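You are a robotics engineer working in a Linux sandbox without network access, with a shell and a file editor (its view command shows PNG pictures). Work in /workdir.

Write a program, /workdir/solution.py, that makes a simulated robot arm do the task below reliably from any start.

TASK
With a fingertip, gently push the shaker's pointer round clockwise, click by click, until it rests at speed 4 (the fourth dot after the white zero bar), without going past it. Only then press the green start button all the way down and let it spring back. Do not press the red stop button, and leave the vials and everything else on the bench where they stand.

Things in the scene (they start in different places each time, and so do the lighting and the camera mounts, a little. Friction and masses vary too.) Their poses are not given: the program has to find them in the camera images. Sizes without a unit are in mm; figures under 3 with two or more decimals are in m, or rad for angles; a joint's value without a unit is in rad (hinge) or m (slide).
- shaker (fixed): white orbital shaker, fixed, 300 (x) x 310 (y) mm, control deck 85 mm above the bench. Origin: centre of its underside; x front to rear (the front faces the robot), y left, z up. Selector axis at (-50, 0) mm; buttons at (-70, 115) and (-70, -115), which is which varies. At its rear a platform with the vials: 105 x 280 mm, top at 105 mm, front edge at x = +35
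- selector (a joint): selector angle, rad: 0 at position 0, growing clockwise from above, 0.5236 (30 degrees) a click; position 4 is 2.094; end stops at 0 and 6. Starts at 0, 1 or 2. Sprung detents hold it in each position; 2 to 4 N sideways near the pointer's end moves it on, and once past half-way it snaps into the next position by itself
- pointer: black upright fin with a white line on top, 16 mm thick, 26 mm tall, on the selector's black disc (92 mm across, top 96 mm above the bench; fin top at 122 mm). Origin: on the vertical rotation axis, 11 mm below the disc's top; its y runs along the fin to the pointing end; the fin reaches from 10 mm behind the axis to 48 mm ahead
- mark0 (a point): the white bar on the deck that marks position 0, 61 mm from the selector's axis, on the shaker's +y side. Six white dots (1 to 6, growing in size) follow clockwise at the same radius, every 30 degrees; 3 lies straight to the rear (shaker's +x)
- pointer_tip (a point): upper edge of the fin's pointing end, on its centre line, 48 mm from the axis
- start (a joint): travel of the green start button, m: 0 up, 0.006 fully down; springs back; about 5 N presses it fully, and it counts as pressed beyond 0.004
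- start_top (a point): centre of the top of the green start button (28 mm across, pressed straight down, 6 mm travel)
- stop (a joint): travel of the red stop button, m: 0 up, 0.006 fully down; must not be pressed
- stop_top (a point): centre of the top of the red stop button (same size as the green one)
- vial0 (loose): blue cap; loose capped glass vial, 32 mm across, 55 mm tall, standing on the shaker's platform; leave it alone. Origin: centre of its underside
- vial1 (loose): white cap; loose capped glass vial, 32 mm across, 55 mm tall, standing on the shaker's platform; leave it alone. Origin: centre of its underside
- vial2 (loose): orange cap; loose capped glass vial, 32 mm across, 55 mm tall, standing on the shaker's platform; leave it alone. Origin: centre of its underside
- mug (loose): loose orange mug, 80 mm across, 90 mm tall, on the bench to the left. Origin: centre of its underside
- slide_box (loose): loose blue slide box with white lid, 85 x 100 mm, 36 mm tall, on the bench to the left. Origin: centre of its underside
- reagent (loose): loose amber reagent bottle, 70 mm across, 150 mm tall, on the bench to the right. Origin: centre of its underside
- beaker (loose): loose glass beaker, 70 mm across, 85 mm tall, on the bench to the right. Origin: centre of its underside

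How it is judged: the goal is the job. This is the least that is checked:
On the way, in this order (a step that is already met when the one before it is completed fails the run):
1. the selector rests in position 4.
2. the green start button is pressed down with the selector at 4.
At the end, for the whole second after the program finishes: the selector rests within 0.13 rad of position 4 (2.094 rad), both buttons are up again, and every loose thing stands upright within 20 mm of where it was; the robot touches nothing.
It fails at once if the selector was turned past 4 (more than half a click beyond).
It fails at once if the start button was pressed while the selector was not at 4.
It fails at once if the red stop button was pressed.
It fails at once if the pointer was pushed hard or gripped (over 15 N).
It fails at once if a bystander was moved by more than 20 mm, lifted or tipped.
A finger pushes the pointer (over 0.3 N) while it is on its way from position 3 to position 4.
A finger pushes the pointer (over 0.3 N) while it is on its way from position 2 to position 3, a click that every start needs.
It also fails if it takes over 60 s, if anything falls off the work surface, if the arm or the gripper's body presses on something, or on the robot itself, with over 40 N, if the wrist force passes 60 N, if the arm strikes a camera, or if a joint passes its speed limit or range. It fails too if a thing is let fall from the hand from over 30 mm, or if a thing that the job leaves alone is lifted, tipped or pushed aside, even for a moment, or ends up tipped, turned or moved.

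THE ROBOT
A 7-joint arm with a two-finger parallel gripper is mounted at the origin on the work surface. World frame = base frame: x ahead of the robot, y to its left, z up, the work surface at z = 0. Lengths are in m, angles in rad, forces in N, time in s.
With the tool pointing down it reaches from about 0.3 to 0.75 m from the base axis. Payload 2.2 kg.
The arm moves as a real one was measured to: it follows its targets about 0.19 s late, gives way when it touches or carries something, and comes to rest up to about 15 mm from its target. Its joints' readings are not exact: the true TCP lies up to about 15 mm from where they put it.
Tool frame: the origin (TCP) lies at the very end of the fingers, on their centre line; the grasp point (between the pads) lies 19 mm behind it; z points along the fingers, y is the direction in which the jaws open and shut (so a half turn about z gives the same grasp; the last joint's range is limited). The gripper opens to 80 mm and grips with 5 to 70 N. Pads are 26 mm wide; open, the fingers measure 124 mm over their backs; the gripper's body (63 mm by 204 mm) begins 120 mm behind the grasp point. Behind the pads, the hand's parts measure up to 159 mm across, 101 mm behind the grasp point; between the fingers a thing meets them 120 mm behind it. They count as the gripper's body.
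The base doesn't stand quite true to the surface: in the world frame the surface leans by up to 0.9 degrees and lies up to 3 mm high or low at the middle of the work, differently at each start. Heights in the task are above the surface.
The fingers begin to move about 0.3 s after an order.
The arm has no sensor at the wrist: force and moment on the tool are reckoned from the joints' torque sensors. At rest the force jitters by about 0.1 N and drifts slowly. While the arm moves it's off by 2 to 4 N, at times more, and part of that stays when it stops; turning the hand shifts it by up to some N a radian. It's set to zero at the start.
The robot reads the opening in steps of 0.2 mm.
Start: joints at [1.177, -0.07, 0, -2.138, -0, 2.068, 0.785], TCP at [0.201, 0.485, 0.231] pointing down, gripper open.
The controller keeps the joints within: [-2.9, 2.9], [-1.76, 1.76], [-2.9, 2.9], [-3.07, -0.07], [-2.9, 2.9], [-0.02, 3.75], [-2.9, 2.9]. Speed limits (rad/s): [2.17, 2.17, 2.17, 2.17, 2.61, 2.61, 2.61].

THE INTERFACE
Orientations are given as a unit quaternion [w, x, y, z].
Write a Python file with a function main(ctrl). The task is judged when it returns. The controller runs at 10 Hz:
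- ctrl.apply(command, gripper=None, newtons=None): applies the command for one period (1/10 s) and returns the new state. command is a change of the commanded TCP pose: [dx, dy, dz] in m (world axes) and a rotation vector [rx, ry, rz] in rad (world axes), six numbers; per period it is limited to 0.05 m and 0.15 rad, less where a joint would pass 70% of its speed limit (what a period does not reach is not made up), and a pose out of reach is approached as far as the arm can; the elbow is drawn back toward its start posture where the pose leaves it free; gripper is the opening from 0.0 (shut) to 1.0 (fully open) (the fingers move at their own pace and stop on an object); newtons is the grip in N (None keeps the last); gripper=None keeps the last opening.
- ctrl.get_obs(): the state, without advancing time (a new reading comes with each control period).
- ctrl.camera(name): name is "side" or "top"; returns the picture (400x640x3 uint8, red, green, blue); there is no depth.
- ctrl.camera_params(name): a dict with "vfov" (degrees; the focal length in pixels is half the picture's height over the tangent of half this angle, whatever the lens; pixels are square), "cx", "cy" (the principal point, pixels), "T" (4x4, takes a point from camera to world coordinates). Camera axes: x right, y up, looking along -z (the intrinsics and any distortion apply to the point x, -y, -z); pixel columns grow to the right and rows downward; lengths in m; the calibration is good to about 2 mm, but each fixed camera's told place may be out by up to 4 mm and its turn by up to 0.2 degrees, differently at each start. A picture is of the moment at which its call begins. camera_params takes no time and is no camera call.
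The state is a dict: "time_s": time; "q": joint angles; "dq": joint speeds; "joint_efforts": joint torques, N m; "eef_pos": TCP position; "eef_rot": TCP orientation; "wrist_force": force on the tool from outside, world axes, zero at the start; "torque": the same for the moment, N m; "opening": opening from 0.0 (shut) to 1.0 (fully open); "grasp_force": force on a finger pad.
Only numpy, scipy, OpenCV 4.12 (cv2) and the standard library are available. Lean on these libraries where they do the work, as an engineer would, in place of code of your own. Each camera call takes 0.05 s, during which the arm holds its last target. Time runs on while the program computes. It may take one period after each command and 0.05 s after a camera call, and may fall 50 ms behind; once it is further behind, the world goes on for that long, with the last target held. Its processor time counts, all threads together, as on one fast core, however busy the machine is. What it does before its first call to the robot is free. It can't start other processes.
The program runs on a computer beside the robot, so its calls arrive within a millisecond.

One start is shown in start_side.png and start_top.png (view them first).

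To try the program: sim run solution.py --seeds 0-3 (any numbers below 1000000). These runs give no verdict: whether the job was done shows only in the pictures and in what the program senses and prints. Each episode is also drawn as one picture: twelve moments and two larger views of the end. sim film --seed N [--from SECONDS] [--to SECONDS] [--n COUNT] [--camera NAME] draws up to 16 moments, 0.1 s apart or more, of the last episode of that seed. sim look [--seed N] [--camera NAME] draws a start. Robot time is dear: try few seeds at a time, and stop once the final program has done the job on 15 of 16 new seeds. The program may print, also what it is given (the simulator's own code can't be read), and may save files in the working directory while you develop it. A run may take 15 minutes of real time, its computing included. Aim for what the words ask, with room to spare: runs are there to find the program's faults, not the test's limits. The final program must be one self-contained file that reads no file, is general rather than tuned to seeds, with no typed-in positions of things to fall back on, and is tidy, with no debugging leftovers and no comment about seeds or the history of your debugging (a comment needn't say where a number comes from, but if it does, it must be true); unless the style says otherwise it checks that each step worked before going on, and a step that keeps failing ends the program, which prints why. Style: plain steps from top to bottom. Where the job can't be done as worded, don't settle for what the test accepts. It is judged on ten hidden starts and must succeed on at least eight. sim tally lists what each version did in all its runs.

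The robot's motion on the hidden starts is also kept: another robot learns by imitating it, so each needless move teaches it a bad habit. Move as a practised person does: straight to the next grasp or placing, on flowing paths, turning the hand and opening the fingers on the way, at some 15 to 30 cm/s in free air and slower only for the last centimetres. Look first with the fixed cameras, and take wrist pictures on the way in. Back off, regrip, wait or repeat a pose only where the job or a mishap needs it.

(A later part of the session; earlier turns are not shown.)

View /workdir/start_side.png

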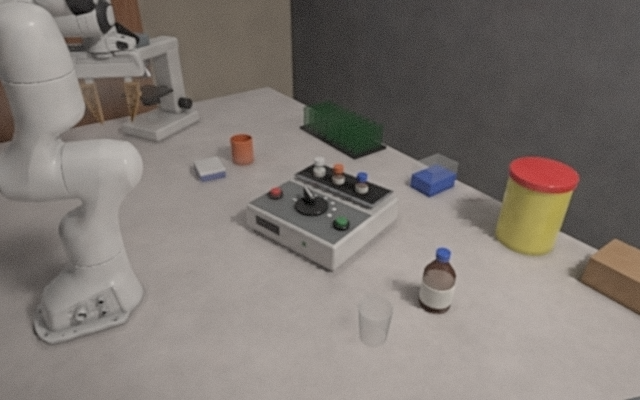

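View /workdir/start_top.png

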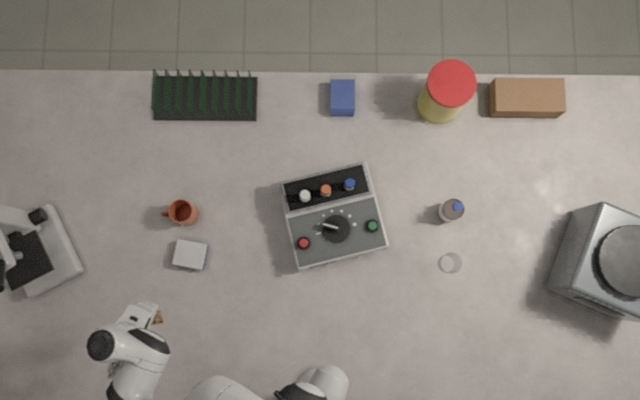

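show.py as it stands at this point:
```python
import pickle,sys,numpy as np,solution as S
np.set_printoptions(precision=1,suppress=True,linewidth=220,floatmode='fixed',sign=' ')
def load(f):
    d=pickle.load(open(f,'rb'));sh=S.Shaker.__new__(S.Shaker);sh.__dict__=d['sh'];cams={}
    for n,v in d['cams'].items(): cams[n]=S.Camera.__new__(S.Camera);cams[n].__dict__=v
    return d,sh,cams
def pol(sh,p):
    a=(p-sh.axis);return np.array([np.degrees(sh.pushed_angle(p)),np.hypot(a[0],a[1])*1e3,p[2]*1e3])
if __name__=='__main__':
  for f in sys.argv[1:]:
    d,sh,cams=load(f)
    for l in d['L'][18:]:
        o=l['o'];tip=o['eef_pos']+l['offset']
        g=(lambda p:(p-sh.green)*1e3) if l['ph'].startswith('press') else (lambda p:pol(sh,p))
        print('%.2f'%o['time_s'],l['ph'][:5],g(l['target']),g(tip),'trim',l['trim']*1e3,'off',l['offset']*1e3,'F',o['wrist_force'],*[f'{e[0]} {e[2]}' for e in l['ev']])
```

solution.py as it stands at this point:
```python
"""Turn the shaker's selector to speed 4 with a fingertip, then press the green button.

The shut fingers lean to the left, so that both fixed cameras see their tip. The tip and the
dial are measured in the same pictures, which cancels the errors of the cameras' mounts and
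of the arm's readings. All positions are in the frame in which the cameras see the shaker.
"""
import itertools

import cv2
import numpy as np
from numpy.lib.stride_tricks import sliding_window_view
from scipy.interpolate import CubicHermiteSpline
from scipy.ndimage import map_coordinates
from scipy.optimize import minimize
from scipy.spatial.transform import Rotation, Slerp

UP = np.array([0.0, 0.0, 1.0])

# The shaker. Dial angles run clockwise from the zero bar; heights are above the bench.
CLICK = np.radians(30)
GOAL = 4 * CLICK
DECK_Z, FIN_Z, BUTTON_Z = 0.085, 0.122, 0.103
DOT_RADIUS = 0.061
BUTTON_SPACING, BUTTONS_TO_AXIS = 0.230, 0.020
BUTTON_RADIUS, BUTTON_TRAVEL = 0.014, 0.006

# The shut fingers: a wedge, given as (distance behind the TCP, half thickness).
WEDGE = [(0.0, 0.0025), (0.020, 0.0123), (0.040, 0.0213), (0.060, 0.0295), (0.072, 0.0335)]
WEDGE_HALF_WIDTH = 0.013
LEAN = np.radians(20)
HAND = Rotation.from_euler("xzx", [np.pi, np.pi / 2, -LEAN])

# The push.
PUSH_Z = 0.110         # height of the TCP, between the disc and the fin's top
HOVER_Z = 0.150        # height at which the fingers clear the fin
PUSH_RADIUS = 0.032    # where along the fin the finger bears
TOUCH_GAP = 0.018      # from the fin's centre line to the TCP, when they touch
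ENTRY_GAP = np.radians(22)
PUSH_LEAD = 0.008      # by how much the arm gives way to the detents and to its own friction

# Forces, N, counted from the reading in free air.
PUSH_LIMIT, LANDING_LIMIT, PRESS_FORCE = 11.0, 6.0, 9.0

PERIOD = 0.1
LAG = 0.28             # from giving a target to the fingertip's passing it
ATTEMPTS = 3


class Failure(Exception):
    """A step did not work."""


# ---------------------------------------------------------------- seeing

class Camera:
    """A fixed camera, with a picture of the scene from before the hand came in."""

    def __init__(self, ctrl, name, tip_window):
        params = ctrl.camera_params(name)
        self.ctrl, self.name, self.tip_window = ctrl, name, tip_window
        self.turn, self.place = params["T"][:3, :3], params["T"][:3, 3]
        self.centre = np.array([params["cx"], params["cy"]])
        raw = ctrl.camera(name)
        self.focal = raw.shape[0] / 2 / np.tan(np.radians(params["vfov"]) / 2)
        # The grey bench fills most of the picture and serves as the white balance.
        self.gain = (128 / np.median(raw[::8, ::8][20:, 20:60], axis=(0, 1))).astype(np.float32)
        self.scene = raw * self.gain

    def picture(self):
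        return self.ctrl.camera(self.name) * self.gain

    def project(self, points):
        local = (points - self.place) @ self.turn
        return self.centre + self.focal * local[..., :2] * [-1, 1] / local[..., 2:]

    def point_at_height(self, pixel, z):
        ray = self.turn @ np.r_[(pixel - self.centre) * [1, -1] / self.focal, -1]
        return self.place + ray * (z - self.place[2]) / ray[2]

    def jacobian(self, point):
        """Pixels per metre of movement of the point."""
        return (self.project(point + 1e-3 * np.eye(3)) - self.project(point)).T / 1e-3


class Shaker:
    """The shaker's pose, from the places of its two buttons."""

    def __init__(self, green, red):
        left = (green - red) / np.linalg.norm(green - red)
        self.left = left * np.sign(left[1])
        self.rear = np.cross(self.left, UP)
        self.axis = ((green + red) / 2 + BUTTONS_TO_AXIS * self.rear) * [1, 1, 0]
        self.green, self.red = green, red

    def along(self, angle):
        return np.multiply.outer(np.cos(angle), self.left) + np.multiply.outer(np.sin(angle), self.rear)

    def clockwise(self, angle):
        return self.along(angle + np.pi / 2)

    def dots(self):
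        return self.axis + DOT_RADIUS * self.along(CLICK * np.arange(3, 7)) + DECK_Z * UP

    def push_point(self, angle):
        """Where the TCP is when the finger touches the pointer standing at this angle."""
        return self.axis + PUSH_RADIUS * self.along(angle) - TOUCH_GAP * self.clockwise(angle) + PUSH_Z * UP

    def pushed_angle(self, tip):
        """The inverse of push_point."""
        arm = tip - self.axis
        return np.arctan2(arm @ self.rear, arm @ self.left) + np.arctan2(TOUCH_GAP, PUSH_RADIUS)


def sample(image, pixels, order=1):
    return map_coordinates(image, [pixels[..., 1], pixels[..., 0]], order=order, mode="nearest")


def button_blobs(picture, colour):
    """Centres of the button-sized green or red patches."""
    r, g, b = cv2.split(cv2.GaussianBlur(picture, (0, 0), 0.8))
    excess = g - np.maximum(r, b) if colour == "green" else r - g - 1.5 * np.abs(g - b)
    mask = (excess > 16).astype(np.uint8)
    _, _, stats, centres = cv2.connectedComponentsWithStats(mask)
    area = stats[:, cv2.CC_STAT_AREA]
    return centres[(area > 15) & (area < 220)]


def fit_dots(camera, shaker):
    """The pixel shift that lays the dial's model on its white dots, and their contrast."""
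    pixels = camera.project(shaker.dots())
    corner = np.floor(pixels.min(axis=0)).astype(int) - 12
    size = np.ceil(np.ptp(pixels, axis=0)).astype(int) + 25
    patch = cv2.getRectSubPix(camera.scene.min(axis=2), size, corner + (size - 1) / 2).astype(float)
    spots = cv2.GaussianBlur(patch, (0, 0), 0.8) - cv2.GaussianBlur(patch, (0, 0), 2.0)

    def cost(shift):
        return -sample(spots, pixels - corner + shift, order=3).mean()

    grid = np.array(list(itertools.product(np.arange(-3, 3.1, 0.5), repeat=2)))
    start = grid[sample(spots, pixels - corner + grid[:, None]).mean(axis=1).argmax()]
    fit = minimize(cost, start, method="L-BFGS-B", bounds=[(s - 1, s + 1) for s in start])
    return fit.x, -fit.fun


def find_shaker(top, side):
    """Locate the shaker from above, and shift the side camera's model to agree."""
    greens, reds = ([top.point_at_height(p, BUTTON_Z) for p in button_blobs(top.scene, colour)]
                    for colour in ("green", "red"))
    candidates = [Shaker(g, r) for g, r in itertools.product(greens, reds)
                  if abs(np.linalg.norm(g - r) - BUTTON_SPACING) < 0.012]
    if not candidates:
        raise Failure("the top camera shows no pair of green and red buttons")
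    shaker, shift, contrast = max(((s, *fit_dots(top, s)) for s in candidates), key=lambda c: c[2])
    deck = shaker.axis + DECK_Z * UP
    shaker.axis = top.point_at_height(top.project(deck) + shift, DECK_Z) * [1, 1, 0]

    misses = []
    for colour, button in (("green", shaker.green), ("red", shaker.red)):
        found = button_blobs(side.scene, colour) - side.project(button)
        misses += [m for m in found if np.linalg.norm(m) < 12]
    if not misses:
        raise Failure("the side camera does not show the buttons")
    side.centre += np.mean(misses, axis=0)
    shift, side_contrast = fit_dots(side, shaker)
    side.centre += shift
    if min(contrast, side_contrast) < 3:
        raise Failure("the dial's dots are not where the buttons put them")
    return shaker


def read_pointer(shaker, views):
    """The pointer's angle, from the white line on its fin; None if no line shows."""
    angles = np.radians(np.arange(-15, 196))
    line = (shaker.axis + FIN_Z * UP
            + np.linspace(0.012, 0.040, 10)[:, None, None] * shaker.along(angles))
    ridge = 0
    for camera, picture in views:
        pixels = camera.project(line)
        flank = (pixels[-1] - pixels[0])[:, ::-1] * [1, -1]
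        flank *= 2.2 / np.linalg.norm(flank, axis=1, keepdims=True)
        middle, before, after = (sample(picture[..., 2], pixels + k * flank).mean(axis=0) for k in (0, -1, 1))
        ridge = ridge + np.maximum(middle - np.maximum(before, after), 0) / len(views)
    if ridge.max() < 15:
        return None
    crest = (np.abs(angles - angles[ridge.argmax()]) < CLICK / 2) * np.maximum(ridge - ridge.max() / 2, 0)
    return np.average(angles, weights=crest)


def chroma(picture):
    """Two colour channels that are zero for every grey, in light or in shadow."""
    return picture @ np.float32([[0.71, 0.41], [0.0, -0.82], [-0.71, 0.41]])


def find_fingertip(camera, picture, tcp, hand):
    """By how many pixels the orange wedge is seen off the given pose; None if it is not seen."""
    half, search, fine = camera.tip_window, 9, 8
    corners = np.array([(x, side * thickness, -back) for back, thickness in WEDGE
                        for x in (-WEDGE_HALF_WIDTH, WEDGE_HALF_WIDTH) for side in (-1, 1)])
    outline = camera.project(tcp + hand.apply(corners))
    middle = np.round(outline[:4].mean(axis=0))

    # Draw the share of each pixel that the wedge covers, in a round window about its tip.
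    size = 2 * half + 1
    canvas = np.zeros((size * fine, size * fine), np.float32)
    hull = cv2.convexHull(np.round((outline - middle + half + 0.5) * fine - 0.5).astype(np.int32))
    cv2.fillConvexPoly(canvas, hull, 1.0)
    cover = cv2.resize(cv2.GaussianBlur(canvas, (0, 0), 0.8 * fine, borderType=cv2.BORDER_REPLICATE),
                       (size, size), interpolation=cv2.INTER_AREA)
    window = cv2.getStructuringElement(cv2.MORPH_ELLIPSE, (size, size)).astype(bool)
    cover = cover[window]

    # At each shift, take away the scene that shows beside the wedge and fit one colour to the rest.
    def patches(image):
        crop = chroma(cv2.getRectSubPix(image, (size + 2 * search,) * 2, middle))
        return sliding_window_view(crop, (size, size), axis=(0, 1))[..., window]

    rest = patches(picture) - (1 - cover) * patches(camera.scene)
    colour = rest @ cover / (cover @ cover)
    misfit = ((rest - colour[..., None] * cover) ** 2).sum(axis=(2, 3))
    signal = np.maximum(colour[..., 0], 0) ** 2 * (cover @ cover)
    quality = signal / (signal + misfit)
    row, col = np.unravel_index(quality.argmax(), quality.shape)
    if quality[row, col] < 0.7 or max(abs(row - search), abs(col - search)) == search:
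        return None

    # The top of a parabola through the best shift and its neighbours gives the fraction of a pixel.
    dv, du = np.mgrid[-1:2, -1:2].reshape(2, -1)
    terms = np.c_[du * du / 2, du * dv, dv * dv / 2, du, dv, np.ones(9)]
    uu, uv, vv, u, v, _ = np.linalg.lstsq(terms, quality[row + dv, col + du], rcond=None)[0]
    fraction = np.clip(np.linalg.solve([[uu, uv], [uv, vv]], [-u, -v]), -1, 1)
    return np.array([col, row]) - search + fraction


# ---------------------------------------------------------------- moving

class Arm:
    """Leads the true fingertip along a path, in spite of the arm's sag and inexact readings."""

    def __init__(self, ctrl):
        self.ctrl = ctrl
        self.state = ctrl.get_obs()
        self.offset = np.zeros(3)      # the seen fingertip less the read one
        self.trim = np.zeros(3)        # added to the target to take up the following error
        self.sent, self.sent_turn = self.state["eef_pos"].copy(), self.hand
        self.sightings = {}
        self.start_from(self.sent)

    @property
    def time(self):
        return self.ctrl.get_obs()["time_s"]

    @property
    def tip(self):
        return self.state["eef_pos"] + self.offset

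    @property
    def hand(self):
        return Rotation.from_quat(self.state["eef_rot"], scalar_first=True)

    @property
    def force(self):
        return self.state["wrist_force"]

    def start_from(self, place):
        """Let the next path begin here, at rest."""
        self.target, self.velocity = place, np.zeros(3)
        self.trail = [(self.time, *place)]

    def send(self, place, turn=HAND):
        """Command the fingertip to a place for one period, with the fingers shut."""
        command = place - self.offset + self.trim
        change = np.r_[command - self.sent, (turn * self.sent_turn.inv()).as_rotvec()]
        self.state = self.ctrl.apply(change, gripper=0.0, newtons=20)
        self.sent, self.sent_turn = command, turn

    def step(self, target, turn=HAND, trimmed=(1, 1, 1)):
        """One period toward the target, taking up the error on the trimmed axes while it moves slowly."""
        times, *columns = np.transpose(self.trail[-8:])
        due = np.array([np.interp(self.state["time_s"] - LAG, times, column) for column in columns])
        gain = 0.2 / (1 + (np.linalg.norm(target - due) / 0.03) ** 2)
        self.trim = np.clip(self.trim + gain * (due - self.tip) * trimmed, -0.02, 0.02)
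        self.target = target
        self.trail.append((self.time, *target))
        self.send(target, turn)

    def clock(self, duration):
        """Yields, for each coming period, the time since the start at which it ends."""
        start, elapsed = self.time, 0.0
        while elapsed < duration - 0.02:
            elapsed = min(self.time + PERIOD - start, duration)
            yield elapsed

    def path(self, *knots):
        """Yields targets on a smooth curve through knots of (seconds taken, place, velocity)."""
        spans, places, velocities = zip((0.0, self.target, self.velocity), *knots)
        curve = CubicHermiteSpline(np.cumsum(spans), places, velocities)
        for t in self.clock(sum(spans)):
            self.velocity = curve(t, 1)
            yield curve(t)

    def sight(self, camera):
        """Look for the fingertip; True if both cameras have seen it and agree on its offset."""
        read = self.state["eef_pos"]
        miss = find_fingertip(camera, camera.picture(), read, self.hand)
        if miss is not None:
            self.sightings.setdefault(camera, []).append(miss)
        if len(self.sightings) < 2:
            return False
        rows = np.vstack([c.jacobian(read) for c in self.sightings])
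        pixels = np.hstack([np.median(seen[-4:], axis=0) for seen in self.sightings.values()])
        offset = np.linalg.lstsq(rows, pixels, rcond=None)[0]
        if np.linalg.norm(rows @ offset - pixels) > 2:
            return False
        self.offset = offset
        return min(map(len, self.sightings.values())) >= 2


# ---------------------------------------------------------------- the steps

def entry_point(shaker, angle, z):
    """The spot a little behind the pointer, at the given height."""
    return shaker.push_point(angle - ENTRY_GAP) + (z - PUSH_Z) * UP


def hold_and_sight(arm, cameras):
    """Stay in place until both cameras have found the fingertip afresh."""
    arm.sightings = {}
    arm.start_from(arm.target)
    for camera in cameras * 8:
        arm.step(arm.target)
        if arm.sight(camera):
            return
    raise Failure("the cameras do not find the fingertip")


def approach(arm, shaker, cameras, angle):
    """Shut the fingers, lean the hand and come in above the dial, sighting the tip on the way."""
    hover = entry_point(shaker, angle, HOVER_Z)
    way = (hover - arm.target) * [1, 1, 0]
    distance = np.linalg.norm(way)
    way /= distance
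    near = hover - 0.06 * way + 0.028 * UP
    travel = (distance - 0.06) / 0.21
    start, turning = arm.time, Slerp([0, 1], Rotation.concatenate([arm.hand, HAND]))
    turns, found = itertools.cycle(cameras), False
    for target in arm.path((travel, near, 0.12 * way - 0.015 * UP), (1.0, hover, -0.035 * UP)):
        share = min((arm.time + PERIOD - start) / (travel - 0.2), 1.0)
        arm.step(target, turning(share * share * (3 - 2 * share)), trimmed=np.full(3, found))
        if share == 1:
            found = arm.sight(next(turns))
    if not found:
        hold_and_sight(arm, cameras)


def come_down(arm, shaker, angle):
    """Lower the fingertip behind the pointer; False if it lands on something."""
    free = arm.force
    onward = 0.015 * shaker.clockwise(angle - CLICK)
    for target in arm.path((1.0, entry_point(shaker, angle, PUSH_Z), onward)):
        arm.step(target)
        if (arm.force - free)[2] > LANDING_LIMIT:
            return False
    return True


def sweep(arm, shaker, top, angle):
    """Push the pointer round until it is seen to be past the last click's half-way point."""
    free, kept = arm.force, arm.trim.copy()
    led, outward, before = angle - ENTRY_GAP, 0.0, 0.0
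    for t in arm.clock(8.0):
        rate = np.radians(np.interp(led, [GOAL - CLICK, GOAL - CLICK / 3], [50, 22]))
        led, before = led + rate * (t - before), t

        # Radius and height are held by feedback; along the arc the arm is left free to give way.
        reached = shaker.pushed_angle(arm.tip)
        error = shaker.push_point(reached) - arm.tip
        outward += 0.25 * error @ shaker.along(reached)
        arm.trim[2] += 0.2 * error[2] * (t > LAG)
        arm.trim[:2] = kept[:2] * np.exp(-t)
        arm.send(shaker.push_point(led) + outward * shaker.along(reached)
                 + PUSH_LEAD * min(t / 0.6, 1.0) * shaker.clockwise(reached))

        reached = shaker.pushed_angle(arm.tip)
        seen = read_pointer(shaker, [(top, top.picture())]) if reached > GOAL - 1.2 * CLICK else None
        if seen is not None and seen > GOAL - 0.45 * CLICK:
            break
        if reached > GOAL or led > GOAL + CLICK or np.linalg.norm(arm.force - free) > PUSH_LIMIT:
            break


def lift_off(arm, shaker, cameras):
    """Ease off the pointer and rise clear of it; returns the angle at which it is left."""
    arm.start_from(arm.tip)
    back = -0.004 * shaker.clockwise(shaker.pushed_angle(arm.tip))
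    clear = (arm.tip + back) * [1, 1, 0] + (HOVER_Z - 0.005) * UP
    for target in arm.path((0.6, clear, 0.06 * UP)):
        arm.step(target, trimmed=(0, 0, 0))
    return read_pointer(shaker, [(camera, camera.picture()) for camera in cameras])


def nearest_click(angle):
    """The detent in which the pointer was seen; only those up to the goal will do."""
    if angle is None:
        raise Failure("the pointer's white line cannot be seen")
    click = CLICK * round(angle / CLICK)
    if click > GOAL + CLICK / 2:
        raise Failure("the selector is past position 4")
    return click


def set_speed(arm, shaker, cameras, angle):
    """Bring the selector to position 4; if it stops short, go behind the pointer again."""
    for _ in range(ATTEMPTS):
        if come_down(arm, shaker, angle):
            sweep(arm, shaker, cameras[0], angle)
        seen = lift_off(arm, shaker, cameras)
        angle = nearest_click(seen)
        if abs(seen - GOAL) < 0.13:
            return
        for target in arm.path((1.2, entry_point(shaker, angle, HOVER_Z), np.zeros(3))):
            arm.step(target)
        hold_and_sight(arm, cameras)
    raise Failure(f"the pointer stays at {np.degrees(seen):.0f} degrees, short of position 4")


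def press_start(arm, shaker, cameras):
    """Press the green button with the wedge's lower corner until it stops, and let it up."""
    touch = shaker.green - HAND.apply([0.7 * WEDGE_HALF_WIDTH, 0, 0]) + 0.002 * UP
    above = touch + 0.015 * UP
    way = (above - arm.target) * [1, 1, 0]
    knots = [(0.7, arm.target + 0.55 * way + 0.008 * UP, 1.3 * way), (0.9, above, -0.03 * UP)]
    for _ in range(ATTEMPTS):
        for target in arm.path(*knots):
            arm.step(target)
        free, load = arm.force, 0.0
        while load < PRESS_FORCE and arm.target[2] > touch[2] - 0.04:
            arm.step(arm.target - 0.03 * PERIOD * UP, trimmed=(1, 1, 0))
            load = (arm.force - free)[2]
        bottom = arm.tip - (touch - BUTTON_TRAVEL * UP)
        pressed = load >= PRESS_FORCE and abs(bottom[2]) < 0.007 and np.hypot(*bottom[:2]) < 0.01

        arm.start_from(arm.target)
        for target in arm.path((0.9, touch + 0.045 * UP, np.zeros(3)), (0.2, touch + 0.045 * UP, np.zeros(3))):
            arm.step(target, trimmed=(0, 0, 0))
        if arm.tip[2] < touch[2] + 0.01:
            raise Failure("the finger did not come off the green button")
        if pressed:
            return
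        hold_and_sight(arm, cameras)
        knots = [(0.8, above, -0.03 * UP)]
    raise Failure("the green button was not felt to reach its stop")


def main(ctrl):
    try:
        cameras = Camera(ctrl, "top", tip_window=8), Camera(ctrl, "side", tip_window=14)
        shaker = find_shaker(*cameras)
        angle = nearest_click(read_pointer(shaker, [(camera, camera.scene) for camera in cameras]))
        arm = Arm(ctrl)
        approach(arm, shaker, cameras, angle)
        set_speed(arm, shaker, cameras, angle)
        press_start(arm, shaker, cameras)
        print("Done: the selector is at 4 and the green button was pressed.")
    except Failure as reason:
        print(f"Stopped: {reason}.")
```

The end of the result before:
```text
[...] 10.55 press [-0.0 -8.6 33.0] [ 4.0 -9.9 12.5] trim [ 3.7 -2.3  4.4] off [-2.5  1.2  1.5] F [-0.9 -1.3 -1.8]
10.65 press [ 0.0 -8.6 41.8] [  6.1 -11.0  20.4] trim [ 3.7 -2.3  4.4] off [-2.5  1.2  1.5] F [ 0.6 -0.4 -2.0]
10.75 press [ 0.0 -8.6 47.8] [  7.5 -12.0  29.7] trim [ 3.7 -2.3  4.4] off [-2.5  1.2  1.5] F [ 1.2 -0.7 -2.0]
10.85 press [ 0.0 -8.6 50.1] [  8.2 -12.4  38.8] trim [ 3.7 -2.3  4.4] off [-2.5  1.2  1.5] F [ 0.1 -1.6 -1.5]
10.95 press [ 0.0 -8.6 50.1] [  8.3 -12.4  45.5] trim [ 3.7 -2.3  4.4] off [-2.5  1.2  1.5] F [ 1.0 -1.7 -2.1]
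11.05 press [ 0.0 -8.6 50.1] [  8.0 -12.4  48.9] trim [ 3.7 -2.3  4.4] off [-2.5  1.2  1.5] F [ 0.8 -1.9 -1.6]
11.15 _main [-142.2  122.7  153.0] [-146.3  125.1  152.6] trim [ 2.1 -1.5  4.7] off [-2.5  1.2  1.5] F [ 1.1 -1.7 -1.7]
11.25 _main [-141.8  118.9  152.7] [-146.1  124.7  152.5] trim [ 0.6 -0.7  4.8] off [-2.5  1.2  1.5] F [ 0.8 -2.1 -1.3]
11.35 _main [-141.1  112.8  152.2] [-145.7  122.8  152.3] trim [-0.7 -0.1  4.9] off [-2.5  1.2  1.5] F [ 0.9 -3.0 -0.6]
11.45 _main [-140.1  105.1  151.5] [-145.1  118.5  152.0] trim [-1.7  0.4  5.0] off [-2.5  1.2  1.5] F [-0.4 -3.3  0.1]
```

```bash
cd /workdir; python3 - <<'E'
s=open('solution.py').read()
def r(a,b):
    global s
    assert s.count(a)==1,a
    s=s.replace(a,b)
r("0.085, 0.122, 0.103","0.085, 0.122, 0.105")
r("BUTTON_RADIUS, BUTTON_TRAVEL = 0.014, 0.006","BUTTON_TRAVEL = 0.006")
r("PUSH_RADIUS = 0.032","PUSH_RADIUS = 0.035")
r("PUSH_Z = 0.110","PUSH_Z = 0.111")
r("11.0, 6.0, 9.0","11.0, 6.0, 11.0")
r("[GOAL - CLICK, GOAL - CLICK / 3], [50, 22]","[GOAL - CLICK, GOAL - 0.6 * CLICK], [50, 15]")
r("        self.trim = np.zeros(3)        # added","        self.allowance = np.zeros(3)   # the part of the offset that the commands allow for so far\n        self.trim = np.zeros(3)        # added")
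r("        command = place - self.offset + self.trim","        self.allowance += np.clip(self.offset - self.allowance, -0.005, 0.005)\n        command = place - self.allowance + self.trim")
r("(travel, near, 0.12 * way - 0.015 * UP), (1.0, hover, -0.035 * UP)","(travel, near, 0.14 * way - 0.02 * UP), (0.9, hover, -0.045 * UP)")
r("travel = (distance - 0.06) / 0.21","travel = (distance - 0.06) / 0.215")
r("arm.path((1.0, entry_point(shaker, angle, PUSH_Z), onward))","arm.path((0.8, entry_point(shaker, angle, PUSH_Z), onward))")
r("    touch = shaker.green - HAND.apply([0.7 * WEDGE_HALF_WIDTH, 0, 0]) + 0.002 * UP\n    above = touch + 0.015 * UP","    touch = shaker.green - HAND.apply([WEDGE_HALF_WIDTH, 0, 0]) * [0.8, 0.8, 1]\n    above = touch + 0.012 * UP")
r("abs(bottom[2]) < 0.007","abs(bottom[2]) < 0.006")
r("""        for target in arm.path((0.9, touch + 0.045 * UP, np.zeros(3)), (0.2, touch + 0.045 * UP, np.zeros(3))):""","""        for target in arm.path((1.0, touch + 0.045 * UP, np.zeros(3))):""")
open('solution.py','w').write(s)
E
cat > summ.py <<'E'
import sys,numpy as np,solution as S
from show import load,pol
from scipy.spatial.transform import Rotation as R
for f in sys.argv[1:]:
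    d,sh,cams=load(f);L=d['L'];ph=np.array([l['ph'][:5] for l in L]);tip=np.array([l['o']['eef_pos']+l['offset'] for l in L]);F=np.array([l['o']['wrist_force'] for l in L])
    P=np.array([pol(sh,p) for p in tip]);sw=ph=='sweep';i0=np.argmax(sw);li=ph=='lift_';pr=np.where(ph=='press')[0]
    ev=[e for l in L for e in l['ev']];T={n:[e[2] for e in ev if e[0]==n] for n in('top','side')}
    b=pr[tip[pr,2].argmin()] if len(pr) else 0
    print(f[5:],'T %.1f'%L[-1]['o']['time_s'],'phases',''.join(p[0] for i,p in enumerate(ph) if i==0 or p!=ph[i-1]),'entry',P[i0-1],'r',np.array([P[sw,1].min(),P[sw,1].max()]),'z',np.array([P[sw,2].min(),P[sw,2].max()]),'peak %.0f'%P[sw|li,0].max(),'F %.1f'%np.linalg.norm(F[sw]-F[i0-1],axis=1).max(),'btn',(tip[b]+S.HAND.apply([.013,0,0])-sh.green)*1e3)
    print('      ',*[f"{n} {sum(x is not None for x in v)}/{len(v)} sd{np.std([x for x in v if x is not None],axis=0)}" for n,v in T.items()],'ptr',[e[2] for e in ev if e[1]=='ptr'])
E
rm data/r_*; cat solution.py devtail.py > dev.py; sim run dev.py --seeds 4-9 | grep -v drawn; python3 summ.py data/r_*.pkl
```

```text
seed 4: ran (13.15 s)
  peaks (forces smoothed over 0.04 s; joint_speed as a share of its limit): {'wrist_N': 14.02, 'joint_speed': 0.24}
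  printed:
    Done: the selector is at 4 and the green button was pressed.
    data/r_146_3.pkl (['top', 'side'], 'ptr', 1) yaw -15 green [ 0.536 -0.093  0.105] offset [-11.3   0.1  -5. ]
seed 5: ran (12.45 s)
  peaks (forces smoothed over 0.04 s; joint_speed as a share of its limit): {'wrist_N': 13.58, 'joint_speed': 0.25}
  printed:
    Done: the selector is at 4 and the green button was pressed.
    data/r_143_18.pkl (['top', 'side'], 'ptr', 31) yaw -8 green [0.569 0.189 0.105] offset [-9.6  1.8 -2.1]
seed 6: ran (13.15 s)
  peaks (forces smoothed over 0.04 s; joint_speed as a share of its limit): {'wrist_N': 12.4, 'joint_speed': 0.23}
  printed:
    Done: the selector is at 4 and the green button was pressed.
    data/r_138_-9.pkl (['top', 'side'], 'ptr', 1) yaw -4 green [0.542 0.082 0.105] offset [-7.9 -2.1 -3. ]
seed 7: ran (12.45 s)
  peaks (forces smoothed over 0.04 s; joint_speed as a share of its limit): {'wrist_N': 15.29, 'joint_speed': 0.25}
  printed:
    Done: the selector is at 4 and the green button was pressed.
    data/r_140_23.pkl (['top', 'side'], 'ptr', 30) yaw -9 green [ 0.522 -0.019  0.105] offset [-9.3 -2.  -2.9]
seed 8: ran (11.9 s)
  peaks (forces smoothed over 0.04 s; joint_speed as a share of its limit): {'wrist_N': 13.83, 'joint_speed': 0.25}
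  printed:
    Done: the selector is at 4 and the green button was pressed.
    data/r_134_24.pkl (['top', 'side'], 'ptr', 60) yaw 10 green [0.499 0.206 0.105] offset [-8.5 -1.9 -1.1]
seed 9: ran (12.2 s)
  peaks (forces smoothed over 0.04 s; joint_speed as a share of its limit): {'wrist_N': 13.62, 'joint_speed': 0.23}
  printed:
    Done: the selector is at 4 and the green button was pressed.
    data/r_146_-14.pkl (['top', 'side'], 'ptr', 60) yaw 10 green [0.548 0.057 0.105] offset [-3.   3.4 -0.2]
6 run
r_134_24.pkl T 10.5 phases acslp entry [  41.2   41.3  114.9] r [ 35.8  41.1] z [ 109.2  111.6] peak 115 F 6.1 btn [-3.5  0.6 -5.8]
       top 5/5 sd[ 0.3  0.2] side 3/4 sd[ 0.3  0.5] ptr [90, 95, 96, 102, 108, 120]
r_138_-9.pkl T 11.8 phases acslp entry [-19.8  36.5 115.9] r [ 36.5  40.7] z [ 109.2  112.1] peak 119 F 7.3 btn [-5.1  3.0 -4.1]
       top 4/4 sd[ 0.1  0.3] side 4/4 sd[ 0.1  0.1] ptr [90, 93, 96, 104, 115, 119]
r_140_23.pkl T 11.1 phases acslp entry [  12.0   40.6  115.4] r [ 36.9  40.5] z [ 109.4  112.0] peak 116 F 4.3 btn [-2.8  2.6 -6.4]
       top 4/4 sd[ 0.2  0.1] side 4/4 sd[ 0.4  0.6] ptr [91, 95, 97, 102, 107, 121]
r_143_18.pkl T 11.1 phases acslp entry [  12.4   40.2  115.7] r [ 37.2  40.1] z [ 109.4  112.2] peak 116 F 5.2 btn [-3.8  0.9 -4.6]
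       top 4/4 sd[ 0.2  0.1] side 4/4 sd[ 0.1  0.2] ptr [92, 95, 98, 104, 113, 121]
r_146_-14.pkl T 10.8 phases acslp entry [  41.6   40.0  115.5] r [ 36.5  40.0] z [ 109.3  111.9] peak 115 F 4.2 btn [-4.6  2.2 -5.0]
       top 4/4 sd[ 0.2  0.1] side 4/4 sd[ 0.2  0.2] ptr [92, 94, 98, 108, 119]
r_146_3.pkl T 11.8 phases acslp entry [-17.6  37.6 115.9] r [ 37.2  39.8] z [ 109.3  112.1] peak 118 F 5.4 btn [-3.2  3.1 -5.4]
       top 4/4 sd[ 0.1  0.2] side 4/4 sd[ 0.0  0.2] ptr [92, 94, 98, 105, 113, 120]
```

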